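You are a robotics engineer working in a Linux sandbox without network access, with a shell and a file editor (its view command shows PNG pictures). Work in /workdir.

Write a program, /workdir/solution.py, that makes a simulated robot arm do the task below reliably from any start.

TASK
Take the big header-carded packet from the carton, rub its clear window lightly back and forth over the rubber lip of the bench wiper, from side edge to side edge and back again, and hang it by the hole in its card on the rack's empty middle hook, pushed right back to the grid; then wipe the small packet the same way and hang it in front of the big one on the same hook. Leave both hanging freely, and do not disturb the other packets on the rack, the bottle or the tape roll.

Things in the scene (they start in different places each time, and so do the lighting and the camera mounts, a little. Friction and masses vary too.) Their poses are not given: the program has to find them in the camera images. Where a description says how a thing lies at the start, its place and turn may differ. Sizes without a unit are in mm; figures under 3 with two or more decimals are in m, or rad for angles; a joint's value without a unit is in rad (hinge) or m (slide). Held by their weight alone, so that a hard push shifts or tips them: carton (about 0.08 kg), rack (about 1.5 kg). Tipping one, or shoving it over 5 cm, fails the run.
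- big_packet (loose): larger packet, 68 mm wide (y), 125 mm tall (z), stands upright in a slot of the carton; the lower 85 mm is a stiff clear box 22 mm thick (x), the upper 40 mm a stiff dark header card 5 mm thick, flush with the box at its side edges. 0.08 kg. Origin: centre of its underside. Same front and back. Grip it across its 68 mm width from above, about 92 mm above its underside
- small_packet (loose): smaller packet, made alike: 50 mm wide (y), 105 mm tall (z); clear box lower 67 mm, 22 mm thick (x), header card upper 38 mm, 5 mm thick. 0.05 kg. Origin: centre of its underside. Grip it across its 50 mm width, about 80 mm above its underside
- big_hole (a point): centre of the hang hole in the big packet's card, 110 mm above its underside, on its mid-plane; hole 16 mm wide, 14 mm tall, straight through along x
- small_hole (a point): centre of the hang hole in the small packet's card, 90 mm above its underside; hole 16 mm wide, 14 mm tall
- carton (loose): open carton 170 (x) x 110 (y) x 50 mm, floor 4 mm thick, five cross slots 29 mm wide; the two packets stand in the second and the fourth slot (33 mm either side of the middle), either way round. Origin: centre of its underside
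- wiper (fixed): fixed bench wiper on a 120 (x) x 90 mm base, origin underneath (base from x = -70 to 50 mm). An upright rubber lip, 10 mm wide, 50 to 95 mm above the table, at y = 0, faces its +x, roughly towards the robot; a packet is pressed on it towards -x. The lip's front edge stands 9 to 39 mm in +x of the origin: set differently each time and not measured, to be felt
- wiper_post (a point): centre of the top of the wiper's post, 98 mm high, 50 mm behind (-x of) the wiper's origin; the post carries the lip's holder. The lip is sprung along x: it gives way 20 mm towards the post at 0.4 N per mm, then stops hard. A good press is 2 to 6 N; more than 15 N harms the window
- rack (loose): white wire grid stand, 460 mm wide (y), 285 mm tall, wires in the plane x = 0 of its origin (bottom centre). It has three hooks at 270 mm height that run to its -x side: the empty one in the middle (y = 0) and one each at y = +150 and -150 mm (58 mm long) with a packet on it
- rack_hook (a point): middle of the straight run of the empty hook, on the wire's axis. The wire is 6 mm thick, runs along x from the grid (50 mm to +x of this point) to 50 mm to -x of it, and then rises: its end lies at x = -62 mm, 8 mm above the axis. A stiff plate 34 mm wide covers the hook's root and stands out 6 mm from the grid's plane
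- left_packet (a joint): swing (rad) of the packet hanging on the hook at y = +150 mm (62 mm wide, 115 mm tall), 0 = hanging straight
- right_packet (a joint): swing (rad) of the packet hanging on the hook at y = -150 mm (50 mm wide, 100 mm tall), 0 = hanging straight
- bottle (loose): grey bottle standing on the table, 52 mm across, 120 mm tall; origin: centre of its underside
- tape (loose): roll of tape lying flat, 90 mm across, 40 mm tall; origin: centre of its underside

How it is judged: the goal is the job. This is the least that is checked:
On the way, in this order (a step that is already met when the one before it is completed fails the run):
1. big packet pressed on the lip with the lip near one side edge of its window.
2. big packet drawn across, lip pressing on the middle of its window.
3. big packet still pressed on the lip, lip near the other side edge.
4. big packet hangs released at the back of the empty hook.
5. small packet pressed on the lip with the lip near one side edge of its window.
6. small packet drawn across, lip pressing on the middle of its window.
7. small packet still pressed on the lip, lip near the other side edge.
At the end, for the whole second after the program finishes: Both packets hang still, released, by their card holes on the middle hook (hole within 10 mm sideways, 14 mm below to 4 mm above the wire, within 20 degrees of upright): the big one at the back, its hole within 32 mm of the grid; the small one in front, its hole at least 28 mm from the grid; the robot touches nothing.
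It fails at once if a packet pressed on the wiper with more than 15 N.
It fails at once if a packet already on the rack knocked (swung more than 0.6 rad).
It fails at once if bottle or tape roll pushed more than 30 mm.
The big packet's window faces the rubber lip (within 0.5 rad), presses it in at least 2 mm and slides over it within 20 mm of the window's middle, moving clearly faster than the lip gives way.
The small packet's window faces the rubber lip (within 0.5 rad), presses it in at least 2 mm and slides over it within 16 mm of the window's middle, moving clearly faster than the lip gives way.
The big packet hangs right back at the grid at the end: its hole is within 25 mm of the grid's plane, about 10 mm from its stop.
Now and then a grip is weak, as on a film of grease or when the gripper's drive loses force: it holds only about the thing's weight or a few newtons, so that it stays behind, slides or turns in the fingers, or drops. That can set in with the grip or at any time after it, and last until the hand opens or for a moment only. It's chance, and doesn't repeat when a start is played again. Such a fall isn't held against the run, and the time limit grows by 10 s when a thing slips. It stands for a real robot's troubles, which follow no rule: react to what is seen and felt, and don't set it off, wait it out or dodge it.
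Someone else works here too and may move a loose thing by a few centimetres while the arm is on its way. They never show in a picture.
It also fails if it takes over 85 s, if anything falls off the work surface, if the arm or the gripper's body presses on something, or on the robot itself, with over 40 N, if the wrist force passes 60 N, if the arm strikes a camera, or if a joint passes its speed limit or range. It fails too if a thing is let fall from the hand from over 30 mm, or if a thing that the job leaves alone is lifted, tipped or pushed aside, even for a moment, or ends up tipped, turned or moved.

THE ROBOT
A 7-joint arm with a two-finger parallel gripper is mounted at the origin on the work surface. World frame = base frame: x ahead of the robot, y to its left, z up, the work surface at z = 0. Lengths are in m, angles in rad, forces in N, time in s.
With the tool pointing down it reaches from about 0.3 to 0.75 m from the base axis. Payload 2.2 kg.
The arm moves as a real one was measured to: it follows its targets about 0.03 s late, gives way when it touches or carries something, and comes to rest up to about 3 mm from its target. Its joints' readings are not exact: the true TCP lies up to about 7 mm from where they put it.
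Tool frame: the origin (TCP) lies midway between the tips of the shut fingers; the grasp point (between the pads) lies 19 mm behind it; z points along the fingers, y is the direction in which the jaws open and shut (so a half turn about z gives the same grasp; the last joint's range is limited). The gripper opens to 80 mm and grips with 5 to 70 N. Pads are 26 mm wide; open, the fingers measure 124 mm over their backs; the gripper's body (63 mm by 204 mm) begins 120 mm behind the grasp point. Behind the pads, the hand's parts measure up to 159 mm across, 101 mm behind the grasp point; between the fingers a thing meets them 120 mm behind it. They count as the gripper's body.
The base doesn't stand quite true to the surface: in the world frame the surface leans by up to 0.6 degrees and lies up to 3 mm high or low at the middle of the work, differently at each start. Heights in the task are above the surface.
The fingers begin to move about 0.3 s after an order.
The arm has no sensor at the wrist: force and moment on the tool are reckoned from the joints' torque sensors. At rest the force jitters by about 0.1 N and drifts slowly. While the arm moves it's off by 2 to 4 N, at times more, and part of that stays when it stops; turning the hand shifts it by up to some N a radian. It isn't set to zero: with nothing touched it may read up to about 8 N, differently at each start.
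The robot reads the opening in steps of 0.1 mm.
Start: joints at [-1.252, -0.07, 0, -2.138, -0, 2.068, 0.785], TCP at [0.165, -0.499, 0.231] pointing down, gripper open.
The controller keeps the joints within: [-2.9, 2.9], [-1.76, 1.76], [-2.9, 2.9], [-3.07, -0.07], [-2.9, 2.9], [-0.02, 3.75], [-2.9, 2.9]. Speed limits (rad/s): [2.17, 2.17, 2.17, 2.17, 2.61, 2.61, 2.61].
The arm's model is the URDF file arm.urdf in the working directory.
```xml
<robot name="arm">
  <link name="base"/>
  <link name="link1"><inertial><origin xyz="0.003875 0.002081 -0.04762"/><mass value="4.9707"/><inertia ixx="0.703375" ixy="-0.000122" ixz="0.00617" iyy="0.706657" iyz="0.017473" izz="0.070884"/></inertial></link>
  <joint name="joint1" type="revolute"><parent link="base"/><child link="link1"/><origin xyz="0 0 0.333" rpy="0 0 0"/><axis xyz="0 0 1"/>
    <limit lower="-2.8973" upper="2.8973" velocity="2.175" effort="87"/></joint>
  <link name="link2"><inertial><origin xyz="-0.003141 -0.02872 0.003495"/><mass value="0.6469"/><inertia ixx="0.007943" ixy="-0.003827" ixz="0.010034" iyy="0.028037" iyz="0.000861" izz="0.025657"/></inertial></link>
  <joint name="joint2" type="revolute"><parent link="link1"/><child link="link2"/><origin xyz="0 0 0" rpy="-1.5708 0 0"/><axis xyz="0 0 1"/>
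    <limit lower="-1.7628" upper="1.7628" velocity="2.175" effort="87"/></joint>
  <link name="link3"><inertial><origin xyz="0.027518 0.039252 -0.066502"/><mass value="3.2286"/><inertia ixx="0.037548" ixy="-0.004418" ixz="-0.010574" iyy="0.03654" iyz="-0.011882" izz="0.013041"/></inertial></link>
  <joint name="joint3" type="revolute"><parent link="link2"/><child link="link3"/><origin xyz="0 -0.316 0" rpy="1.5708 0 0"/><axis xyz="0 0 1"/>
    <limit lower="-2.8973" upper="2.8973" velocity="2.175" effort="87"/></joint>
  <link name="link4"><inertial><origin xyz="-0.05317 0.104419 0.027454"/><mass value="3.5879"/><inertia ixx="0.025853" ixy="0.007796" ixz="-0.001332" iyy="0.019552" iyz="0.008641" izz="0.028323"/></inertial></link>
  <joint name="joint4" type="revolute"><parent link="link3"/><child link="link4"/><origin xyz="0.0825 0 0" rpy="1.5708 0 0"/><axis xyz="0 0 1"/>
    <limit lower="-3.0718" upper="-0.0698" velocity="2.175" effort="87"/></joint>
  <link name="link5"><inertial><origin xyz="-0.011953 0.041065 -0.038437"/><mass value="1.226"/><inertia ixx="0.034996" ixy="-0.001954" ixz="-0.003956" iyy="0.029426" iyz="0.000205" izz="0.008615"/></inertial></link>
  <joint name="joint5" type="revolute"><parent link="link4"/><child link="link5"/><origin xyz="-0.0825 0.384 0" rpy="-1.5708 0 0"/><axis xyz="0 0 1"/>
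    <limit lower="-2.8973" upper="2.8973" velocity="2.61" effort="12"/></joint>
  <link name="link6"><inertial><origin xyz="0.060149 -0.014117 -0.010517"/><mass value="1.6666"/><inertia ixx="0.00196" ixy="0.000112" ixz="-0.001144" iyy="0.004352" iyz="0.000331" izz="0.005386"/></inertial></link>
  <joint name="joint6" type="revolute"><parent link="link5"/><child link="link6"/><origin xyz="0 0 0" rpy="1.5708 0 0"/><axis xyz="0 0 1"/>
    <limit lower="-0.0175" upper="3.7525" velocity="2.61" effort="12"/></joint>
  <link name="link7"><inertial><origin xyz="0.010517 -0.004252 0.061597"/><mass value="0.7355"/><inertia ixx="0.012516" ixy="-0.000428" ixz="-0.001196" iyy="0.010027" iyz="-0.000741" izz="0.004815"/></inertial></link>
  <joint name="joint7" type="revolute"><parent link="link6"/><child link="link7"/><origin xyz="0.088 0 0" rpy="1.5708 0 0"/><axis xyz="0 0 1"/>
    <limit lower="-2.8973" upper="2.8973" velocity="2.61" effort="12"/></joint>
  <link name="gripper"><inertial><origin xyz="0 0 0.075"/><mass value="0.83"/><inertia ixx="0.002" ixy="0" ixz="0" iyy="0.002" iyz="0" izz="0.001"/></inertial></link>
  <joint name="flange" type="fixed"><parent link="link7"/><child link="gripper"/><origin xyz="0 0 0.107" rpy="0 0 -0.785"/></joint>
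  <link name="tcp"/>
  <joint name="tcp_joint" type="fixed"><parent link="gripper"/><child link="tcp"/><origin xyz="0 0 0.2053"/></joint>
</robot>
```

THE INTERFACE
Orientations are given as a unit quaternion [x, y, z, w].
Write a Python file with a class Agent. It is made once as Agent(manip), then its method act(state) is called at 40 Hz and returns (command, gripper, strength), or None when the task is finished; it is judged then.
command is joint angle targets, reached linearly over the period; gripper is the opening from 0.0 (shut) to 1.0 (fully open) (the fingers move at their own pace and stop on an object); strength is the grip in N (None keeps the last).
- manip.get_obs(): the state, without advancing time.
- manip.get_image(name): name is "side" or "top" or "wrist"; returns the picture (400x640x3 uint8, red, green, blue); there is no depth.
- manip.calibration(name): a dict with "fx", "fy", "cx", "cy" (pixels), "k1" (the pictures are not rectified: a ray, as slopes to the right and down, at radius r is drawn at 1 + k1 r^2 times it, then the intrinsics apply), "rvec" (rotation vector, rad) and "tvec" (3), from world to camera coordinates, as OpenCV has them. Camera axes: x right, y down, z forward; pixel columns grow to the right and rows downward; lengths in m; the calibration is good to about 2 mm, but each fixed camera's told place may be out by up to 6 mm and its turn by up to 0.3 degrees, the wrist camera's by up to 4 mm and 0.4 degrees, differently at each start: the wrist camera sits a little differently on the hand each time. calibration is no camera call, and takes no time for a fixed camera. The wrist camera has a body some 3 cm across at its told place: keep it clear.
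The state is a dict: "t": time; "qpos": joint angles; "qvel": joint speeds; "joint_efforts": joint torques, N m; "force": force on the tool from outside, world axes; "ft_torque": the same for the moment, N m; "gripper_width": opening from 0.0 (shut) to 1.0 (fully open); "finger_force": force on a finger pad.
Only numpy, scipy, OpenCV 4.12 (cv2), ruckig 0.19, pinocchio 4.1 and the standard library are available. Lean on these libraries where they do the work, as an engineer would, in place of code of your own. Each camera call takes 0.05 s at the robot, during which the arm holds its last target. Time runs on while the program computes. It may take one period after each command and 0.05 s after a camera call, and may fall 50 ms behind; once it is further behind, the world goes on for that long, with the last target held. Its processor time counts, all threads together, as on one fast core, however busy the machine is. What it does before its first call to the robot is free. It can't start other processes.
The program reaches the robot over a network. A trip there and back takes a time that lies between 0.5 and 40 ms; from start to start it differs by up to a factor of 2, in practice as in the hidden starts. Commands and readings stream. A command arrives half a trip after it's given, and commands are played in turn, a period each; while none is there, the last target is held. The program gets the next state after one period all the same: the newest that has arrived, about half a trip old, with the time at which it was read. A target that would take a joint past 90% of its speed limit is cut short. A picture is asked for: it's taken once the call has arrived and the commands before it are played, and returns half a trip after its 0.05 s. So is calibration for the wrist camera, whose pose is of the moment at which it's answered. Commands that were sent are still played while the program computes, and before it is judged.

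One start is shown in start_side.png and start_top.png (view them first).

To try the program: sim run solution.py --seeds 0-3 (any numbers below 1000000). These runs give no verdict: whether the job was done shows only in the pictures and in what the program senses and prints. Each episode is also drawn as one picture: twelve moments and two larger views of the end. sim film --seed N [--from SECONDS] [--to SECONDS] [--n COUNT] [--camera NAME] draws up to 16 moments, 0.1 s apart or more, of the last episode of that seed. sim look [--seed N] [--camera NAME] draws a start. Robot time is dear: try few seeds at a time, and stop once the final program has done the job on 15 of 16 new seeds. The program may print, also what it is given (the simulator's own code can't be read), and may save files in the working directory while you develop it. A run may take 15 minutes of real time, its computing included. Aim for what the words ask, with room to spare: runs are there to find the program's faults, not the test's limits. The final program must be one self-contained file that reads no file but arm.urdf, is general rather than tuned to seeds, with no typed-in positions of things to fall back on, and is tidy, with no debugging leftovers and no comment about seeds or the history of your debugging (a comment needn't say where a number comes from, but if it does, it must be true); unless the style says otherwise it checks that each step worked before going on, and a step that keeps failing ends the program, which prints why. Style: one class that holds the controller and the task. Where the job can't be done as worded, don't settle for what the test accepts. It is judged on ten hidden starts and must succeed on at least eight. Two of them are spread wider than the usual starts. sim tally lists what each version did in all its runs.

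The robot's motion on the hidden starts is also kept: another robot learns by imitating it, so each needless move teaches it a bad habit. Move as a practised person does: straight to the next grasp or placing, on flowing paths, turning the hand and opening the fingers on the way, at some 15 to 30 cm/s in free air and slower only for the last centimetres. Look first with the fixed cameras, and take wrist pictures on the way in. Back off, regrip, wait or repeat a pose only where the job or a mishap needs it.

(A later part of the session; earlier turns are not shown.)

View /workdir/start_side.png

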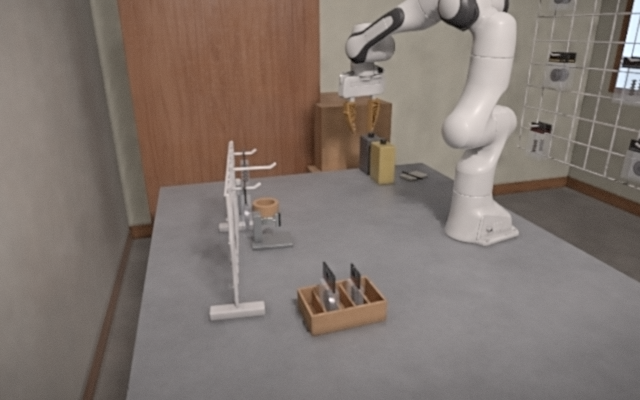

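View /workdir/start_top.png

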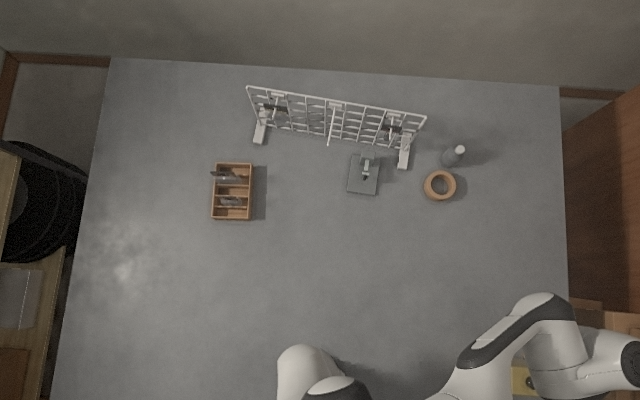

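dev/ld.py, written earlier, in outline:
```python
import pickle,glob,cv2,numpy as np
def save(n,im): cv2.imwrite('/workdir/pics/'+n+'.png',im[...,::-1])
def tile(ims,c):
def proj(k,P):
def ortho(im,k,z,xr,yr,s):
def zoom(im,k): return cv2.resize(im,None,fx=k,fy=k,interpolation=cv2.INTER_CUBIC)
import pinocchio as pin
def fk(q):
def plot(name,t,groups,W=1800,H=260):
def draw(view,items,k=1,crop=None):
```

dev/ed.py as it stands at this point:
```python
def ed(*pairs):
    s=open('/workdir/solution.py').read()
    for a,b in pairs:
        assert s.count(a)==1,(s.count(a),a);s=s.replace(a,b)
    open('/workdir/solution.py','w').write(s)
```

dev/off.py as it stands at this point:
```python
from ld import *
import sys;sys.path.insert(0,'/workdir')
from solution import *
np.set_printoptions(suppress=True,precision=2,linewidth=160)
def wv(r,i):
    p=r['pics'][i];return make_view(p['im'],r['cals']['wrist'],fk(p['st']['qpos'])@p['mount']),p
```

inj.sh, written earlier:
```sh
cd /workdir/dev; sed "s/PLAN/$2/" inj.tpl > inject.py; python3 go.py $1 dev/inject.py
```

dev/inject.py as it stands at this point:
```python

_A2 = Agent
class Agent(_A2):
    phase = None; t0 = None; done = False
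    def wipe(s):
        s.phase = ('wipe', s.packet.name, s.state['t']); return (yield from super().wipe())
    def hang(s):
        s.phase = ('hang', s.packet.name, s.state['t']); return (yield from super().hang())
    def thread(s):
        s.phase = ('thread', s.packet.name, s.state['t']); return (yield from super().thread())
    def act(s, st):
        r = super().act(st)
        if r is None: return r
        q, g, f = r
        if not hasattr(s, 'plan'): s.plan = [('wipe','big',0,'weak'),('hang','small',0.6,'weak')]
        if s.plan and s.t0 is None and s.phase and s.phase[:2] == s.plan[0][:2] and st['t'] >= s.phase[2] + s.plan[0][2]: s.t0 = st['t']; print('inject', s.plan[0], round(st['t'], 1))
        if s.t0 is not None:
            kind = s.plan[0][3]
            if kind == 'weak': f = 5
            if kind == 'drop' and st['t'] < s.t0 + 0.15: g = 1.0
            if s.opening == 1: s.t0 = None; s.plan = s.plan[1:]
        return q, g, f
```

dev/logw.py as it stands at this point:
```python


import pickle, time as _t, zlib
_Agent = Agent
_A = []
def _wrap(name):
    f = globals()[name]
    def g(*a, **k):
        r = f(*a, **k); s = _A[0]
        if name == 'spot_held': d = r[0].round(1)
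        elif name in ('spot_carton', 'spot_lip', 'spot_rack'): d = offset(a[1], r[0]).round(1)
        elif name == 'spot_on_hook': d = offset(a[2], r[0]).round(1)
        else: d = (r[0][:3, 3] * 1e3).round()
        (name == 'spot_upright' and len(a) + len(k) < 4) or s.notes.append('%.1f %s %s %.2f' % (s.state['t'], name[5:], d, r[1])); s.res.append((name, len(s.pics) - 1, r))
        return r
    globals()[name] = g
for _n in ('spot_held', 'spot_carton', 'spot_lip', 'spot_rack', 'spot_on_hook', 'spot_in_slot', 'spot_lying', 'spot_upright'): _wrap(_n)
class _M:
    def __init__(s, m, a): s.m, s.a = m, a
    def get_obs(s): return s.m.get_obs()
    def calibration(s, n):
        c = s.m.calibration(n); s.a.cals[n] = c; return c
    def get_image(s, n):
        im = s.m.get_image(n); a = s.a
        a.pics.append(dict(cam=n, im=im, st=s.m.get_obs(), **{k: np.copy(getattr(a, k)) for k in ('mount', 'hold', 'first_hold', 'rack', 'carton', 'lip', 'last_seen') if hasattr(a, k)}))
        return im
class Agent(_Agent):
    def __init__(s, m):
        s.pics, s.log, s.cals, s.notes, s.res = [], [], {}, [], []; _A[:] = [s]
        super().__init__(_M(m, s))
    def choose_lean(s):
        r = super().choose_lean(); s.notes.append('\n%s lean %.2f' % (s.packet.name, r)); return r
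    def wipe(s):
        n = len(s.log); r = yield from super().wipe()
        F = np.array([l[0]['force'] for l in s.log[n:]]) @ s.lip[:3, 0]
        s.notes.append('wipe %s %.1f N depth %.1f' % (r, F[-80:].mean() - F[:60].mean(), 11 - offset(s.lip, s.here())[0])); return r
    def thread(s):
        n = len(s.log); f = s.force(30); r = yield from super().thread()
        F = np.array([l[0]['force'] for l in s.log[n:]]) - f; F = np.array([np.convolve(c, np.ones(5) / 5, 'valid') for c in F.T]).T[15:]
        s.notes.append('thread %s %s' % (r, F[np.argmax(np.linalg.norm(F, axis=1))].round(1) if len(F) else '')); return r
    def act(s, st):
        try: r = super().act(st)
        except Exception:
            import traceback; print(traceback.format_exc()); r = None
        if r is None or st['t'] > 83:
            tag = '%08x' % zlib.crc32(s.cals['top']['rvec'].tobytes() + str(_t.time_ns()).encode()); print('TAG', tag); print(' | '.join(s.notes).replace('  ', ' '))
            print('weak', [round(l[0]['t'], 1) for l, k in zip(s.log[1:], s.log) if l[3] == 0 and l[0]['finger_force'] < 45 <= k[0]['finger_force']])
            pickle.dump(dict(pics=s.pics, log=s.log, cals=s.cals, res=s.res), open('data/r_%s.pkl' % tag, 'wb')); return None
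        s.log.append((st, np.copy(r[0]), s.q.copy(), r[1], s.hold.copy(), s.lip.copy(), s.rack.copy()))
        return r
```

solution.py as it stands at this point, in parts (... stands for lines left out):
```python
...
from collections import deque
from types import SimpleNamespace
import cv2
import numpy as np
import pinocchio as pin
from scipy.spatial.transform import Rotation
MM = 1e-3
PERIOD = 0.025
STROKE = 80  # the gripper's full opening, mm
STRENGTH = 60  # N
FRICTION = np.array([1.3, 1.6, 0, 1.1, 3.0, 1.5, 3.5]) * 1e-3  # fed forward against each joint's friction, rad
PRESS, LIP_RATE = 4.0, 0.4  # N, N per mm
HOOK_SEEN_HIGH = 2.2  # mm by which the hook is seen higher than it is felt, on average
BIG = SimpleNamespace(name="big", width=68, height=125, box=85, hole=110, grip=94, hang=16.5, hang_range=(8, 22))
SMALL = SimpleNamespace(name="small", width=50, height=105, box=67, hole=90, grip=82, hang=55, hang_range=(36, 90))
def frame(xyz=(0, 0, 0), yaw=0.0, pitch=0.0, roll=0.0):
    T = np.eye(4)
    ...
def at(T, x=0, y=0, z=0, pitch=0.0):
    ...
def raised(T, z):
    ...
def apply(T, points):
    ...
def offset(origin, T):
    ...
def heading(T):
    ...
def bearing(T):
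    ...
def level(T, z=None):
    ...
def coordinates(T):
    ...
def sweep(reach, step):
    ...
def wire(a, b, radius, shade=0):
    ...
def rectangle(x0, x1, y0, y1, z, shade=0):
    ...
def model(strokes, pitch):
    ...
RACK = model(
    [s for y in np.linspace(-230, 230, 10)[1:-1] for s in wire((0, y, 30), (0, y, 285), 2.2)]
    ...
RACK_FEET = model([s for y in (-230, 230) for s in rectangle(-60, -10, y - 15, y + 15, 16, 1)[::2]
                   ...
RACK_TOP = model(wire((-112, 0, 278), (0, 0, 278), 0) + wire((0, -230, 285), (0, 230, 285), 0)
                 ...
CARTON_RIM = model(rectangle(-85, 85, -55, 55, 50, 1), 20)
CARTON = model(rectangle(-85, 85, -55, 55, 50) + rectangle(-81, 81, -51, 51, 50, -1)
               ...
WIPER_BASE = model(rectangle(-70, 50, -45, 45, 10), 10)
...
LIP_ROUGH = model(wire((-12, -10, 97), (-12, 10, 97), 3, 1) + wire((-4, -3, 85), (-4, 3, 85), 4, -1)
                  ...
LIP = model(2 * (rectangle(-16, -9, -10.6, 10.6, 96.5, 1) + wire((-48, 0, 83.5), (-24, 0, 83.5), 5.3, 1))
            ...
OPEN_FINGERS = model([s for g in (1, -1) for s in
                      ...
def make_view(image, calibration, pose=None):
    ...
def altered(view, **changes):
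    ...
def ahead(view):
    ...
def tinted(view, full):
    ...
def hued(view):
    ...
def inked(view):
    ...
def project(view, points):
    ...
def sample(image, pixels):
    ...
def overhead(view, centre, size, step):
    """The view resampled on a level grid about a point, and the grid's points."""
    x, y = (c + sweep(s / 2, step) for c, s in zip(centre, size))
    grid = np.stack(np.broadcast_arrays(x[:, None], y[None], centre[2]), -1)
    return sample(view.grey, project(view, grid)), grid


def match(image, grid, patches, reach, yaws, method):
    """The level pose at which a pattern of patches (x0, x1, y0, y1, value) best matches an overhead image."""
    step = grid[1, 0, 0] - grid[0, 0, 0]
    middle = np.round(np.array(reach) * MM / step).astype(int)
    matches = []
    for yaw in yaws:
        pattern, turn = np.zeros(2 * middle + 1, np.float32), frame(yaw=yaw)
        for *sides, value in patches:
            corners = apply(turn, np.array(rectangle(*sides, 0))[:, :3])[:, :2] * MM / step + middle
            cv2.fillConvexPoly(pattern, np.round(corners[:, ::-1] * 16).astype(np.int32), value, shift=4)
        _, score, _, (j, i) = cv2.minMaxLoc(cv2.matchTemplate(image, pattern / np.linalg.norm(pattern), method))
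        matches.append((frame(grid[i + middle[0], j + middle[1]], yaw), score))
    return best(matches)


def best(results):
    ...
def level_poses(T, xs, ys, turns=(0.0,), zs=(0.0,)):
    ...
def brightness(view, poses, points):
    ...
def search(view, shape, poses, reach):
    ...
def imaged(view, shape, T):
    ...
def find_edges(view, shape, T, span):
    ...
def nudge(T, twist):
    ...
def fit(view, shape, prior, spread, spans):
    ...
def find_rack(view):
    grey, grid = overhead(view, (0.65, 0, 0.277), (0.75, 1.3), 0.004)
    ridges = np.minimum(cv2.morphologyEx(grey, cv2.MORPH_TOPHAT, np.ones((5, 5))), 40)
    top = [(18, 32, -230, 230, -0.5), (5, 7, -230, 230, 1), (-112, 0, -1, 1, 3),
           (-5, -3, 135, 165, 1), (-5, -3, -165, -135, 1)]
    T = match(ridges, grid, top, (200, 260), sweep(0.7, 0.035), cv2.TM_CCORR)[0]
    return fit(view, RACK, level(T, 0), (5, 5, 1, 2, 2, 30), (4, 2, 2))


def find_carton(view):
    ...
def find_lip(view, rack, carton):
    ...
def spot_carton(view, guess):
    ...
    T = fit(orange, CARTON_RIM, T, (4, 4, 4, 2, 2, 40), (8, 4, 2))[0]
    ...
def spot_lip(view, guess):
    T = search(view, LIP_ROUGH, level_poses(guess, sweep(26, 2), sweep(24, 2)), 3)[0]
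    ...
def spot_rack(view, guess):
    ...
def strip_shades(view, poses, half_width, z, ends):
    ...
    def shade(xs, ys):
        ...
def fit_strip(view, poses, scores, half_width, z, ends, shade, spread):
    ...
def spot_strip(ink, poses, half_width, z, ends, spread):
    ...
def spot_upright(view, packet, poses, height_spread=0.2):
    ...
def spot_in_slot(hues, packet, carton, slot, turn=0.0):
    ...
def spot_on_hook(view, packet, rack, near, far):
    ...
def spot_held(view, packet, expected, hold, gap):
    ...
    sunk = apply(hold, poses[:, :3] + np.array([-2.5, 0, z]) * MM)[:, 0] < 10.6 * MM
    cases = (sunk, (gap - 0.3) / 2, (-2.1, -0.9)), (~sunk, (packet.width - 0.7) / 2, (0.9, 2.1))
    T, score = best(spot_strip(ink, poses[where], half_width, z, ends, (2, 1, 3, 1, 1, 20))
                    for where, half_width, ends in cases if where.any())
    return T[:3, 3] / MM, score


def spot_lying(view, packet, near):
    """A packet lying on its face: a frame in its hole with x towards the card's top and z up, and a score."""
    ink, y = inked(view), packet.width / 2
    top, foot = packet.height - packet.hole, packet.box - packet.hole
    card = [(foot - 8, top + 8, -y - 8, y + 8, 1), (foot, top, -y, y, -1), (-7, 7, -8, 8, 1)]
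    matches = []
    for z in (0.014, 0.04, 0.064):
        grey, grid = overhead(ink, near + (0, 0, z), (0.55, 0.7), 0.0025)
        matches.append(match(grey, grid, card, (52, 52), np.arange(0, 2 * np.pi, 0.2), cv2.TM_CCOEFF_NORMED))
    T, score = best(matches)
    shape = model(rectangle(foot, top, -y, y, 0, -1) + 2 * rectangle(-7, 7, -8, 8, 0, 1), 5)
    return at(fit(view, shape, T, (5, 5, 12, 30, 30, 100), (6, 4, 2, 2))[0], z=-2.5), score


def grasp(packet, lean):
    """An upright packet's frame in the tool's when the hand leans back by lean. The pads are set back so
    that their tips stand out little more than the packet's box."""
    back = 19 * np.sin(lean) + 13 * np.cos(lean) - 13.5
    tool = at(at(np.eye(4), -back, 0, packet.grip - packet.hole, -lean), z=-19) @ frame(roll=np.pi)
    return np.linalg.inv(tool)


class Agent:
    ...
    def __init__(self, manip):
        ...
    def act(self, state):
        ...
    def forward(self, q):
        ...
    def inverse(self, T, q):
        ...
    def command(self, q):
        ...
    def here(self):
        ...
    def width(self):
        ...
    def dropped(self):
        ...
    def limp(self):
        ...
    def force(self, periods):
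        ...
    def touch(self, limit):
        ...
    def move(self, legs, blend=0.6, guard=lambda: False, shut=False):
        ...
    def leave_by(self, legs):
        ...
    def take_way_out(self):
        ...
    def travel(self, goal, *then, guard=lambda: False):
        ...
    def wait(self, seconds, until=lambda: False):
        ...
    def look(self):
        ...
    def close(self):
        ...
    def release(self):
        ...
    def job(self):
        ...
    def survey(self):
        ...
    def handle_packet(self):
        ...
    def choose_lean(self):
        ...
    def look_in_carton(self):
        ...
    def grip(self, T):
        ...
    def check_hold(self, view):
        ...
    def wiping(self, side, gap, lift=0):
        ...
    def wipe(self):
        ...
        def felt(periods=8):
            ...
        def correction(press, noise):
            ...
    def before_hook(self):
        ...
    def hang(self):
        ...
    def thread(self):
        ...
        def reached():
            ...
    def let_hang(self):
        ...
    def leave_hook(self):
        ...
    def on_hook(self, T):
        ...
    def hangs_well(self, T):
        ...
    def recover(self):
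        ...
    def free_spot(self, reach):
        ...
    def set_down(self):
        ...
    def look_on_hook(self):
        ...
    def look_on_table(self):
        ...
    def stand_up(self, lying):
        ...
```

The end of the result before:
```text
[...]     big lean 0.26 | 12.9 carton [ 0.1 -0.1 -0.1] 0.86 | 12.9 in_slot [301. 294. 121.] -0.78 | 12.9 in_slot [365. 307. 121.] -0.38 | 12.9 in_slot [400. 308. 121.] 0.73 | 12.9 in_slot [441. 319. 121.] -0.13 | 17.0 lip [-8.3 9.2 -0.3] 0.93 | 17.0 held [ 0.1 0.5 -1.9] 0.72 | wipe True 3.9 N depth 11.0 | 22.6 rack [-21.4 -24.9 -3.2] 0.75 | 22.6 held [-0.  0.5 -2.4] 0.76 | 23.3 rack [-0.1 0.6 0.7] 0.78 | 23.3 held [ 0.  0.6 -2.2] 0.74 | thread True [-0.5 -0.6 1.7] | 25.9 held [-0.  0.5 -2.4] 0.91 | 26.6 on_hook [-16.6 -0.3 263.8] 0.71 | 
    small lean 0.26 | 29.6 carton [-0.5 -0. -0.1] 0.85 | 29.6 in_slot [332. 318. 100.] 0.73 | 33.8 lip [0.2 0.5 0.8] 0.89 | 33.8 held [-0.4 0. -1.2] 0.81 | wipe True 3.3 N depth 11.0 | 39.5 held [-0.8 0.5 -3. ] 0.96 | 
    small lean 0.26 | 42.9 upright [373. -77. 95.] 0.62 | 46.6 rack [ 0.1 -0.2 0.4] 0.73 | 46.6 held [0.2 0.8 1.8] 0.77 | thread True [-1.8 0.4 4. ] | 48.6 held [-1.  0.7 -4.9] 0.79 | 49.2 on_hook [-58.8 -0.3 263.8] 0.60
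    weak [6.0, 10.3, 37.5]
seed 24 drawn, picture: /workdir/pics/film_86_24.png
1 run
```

```bash
cd /workdir/dev; sed -i "s/            if kind == 'weak': f = 5/            if kind in ('weak', 'slide'): f = 5\n            if kind == 'slide' and 0.2 < st['t'] - s.t0 < 0.4: g = 1.0/" inj.tpl; sed -i "s/(name == 'spot_upright' and len(a) + len(k) < 4)/(name == 'spot_upright' and len(a) + len(k) < 4 or name == 'spot_in_slot' and r[1] < .08)/" logw.py
bash inj.sh 26-27 "[('wipe','big',1.1,'slide'),('thread','small',1.0,'drop')]"
```

```text
seed 26: ran (12.56 s, 0.46 s of it while the program computed)
  peaks (forces smoothed over 0.04 s; joint_speed as a share of its limit): {'wrist_N': 3.68, 'joint_speed': 0.66}
  printed:
    inject ('wipe', 'big', 1.1, 'slide') 6.7
    7.0 s: setting the big packet down to grip it afresh.
    7.9 s: the big packet slipped out of the fingers.
    Stopped: the big packet is nowhere to be seen.
    
    big lean 0.26 | 4.1 carton [10.8 4.5 -0.5] 0.77 | 4.1 in_slot [431. 280. 93.] 0.77 | 4.1 in_slot [501. 295. 93.] 0.72 | 4.1 in_slot [433. 289. 113.] 1.25 | 4.1 in_slot [433. 289. 113.] 1.25 | wipe False 0.0 N depth -58.4 | 
    big lean 0.26 | 9.9 upright [388. 109. 110.] 0.00 | 9.9 lying [523. 307.  6.] 0.38 | 11.1 upright [364. 102. 109.] -0.01 | 11.1 lying [296. -68. 37.] 0.37
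    weak [6.8]
seed 27: ran (13.05 s, 0.39 s of it while the program computed)
  peaks (forces smoothed over 0.04 s; joint_speed as a share of its limit): {'wrist_N': 3.62, 'joint_speed': 0.63}
  printed:
    inject ('wipe', 'big', 1.1, 'slide') 7.1
    7.4 s: setting the big packet down to grip it afresh.
    8.3 s: the big packet slipped out of the fingers.
    Stopped: the big packet is nowhere to be seen.
    
    big lean 0.26 | 4.5 carton [3.8 4.8 7.4] 0.75 | 4.5 in_slot [336. 404. 101.] 0.29 | 4.5 in_slot [402. 414. 101.] 0.55 | 4.5 in_slot [336. 413. 121.] 0.57 | 4.5 in_slot [336. 413. 121.] 0.57 | wipe False 0.0 N depth -125.7 | 
    big lean 0.26 | 10.4 upright [364. 251. 117.] 0.00 | 10.4 lying [268. 442. 20.] 0.44 | 11.6 upright [356. 257. 117.] -0.01 | 11.6 lying [273. 414. 69.] 0.45
    weak [7.1]
seed 26 drawn, picture: /workdir/pics/film_88_26.png
seed 27 drawn, picture: /workdir/pics/film_88_27.png
2 run
```

```bash
cd /workdir/dev; python3 -c "
from ld import *
P=run(26)['pics'];Q=run(27)['pics']
save('a',tile([zoom(p['im'],1.4) for p in [P[3],P[4],Q[3],Q[4]]],2))"
```

View /workdir/pics/a.png

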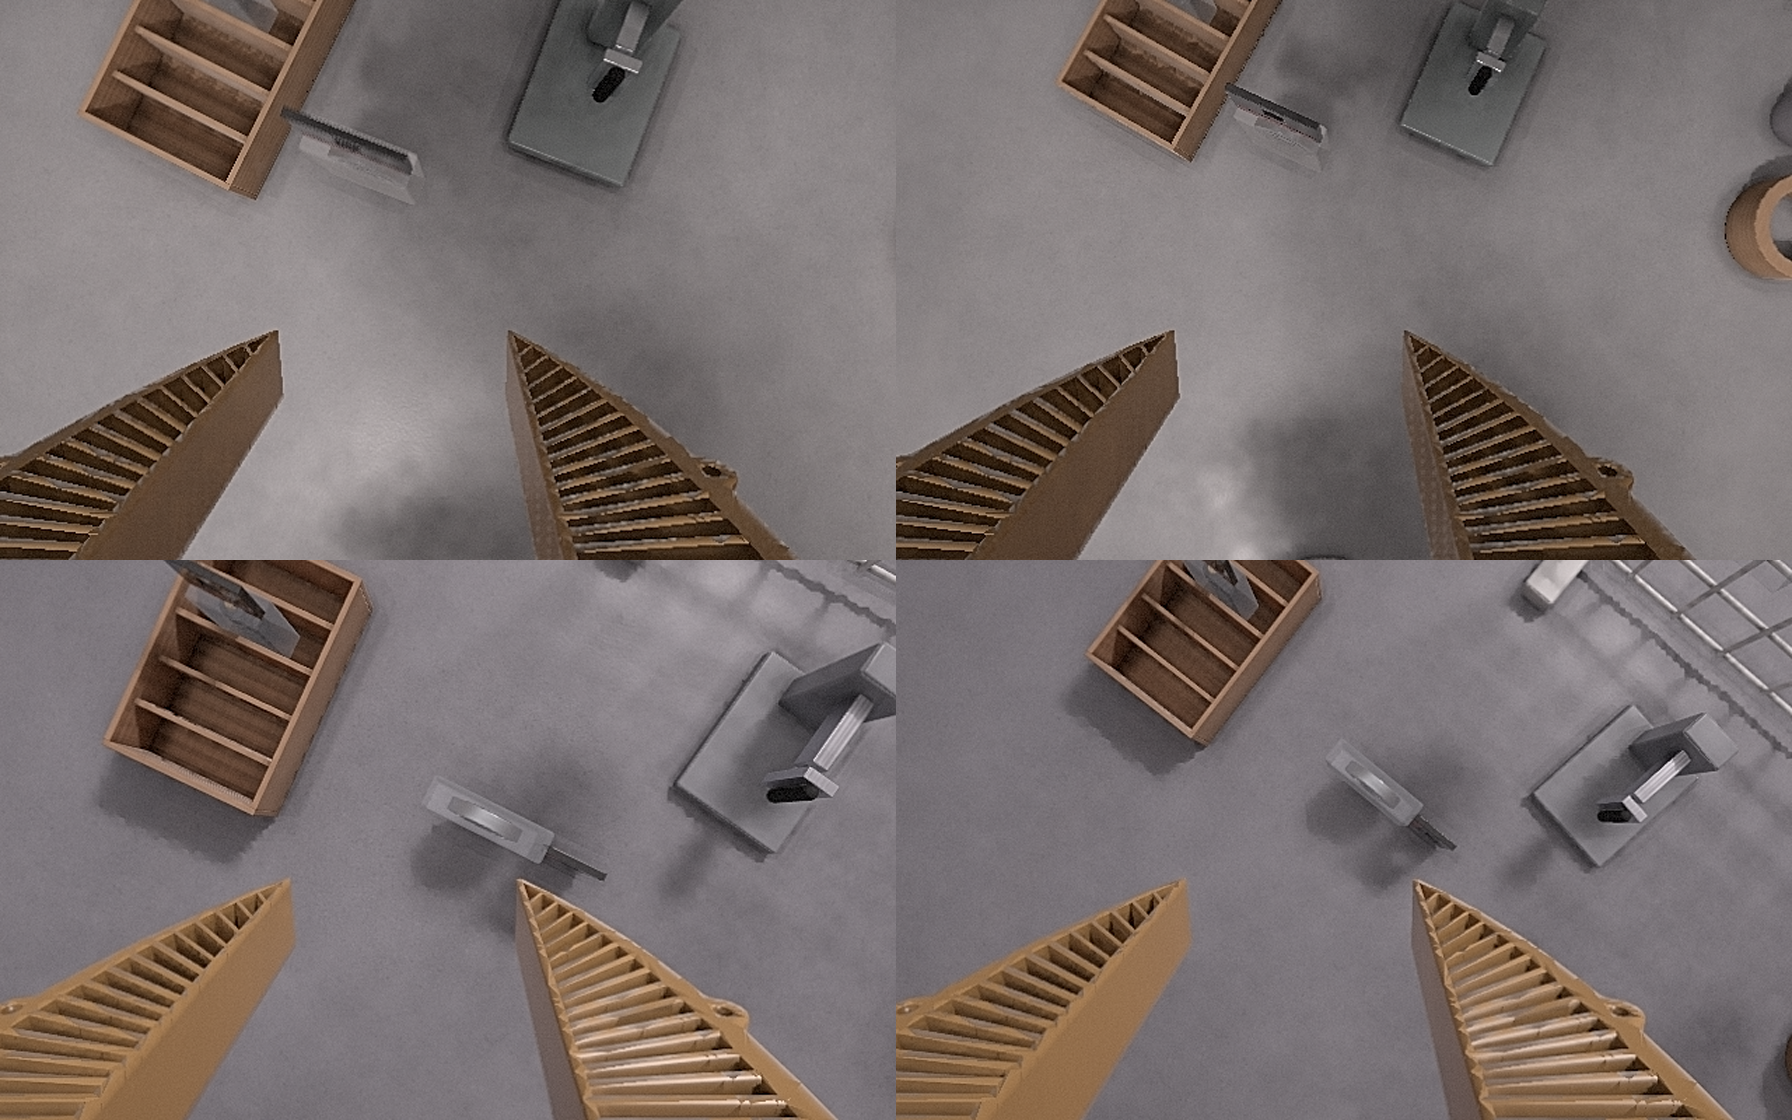

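```bash
cd /workdir/dev; cat > e7.py <<'E'
from ed import ed
s=open('/workdir/solution.py').read()
ed((s[s.index('def match('):s.index('def best(')],'''def match(image, grid, patches, reach, yaws, prepare=lambda pattern: pattern):
    """The level pose at which a pattern of patches (x0, x1, y0, y1, value) best matches an overhead image."""
    step = grid[1, 0, 0] - grid[0, 0, 0]
    middle = np.round(np.array(reach) * MM / step).astype(int)
    matches = []
    for yaw in yaws:
        pattern, turn = np.zeros(2 * middle + 1, np.float32), frame(yaw=yaw)
        for *sides, value in patches:
            corners = apply(turn, np.array(rectangle(*sides, 0))[:, :3])[:, :2] * MM / step + middle
            cv2.fillConvexPoly(pattern, np.round(corners[:, ::-1] * 16).astype(np.int32), value, shift=4)
        pattern = prepare(pattern)
        _, score, _, (j, i) = cv2.minMaxLoc(cv2.matchTemplate(image, pattern / np.linalg.norm(pattern), cv2.TM_CCORR))
        matches.append((frame(grid[i + middle[0], j + middle[1]], yaw), score))
    return best(matches)


'''),
('sweep(0.7, 0.035), cv2.TM_CCORR)','sweep(0.7, 0.035))'),
(s[s.index('def spot_lying('):s.index('def grasp(')],'''def spot_fallen(view, packet, near, room):
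    """A packet that has come to rest near a point, where room(points) says that the table was bare. Returns its
    hole's level frame (x towards the card's top if it lies), a score, and its size along the frame's y and z."""
    def detail(image):
        return image - cv2.GaussianBlur(image, (0, 0), 2)

    y, top, shoulder, foot = packet.width / 2, packet.height - packet.hole, packet.box - packet.hole, -packet.hole
    rests = [(packet.height, packet.hole, packet.width, [(-2, 2, -y, y, -1)]),
             (packet.width, y, 22, [(foot, shoulder, -10, 10, 0.5), (shoulder, top, -2, 2, -1)]),
             (16, 11, packet.width, [(foot, shoulder, -y, y, 0.4), (shoulder, top, -y, y, -1), (-6, 6, -7, 7, 0)])]
    free = cv2.erode((tinted(view, 0.15).grey < 50).astype(np.float32), np.ones((11, 11)), borderValue=0)
    found = []
    for top_height, height, across, patches in rests:
        area = near + (0, 0, top_height * MM), (0.56, 0.62), 0.002
        grey, grid = overhead(view, *area)
        edges = np.tanh(detail(np.log(grey + 20)) / 0.05) * overhead(altered(view, grey=free), *area)[0]
        T, score = match(edges * (room(grid) > 0.005), grid, patches, (120, 120), np.arange(0, 2 * np.pi, 0.07), detail)
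        found.append((level(T, near[2] + height * MM), score, across, height))
    return best(found)


'''))
E
python3 e7.py; cat > t15.py <<'E'
from off import *
import time,solution as S
ims=[]
for n,i,pk in eval(sys.argv[1]):
    r=run(n);v,p=wv(r,i);top=make_view(r['pics'][0]['im'],r['cals']['top'])
    grey,grid=overhead(top,(.45,0,.02),(.8,1.5),.005);bare=cv2.morphologyEx(grey,cv2.MORPH_GRADIENT,np.ones((3,3)))<20
    R=cv2.distanceTransform(bare.astype('u1'),cv2.DIST_L2,3)*.005
    room=lambda P:sample(R,((P-grid[0,0])/.005)[...,1::-1])
    near=p['last_seen'][:3,3].copy();near[2]=p['carton'][2,3]
    b=S.best;log=[];S.best=lambda x:(log.append(x),b(x))[1]
    t=time.time();T,sc,ac,h=spot_fallen(v,pk,near,room);S.best=b
    print(n,i,ac,h,T[:3,3]*1e3,round(heading(T),2),np.array([x[1] for x in log[-1]]),round(time.time()-t,2))
    y=pk.width/2
    sh=rectangle(-2.5,2.5,-y,y,15) if h==pk.hole else rectangle(-pk.hole,pk.box-pk.hole,-ac/2,ac/2,h)
    ims.append(draw(v,[(model(sh,6),T)]))
save('z',tile(ims,3))
E
python3 t15.py "[(n,i,BIG) for n in (25,26,27) for i in (3,4)]+[(24,13,SMALL),(25,2,BIG),(27,2,SMALL)]"
```

View /workdir/pics/z.png

```text
25 3 68 110 [ 536.76 -228.79  114.51] 0.28 [10.68  9.93  6.73] 0.36
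25 4 68 110 [ 530.76 -204.79  114.51] 0.28 [11.95  7.99  6.11] 0.36
26 3 68 110 [424.05  55.   109.4 ] -0.12 [10.33  7.75  7.03] 0.36
26 4 68 110 [420.05  51.   109.4 ] -0.12 [10.17  7.07  7.44] 0.35
27 3 68 110 [446.1  125.8  117.41] -1.8 [9.72 8.41 6.06] 0.35
27 4 68 110 [436.1  113.8  117.41] 1.4 [9.09 7.45 4.94] 0.36
24 13 50 90 [372.43 -77.49  96.51] 2.94 [9.32 6.4  5.22] 0.34
25 2 68 110 [ 575.32 -277.34  110.06] -1.31 [10.32  6.99  4.28] 0.36
27 2 50 90 [263.29 396.5   90.01] 0.07 [3.19 2.98 2.83] 0.37
```

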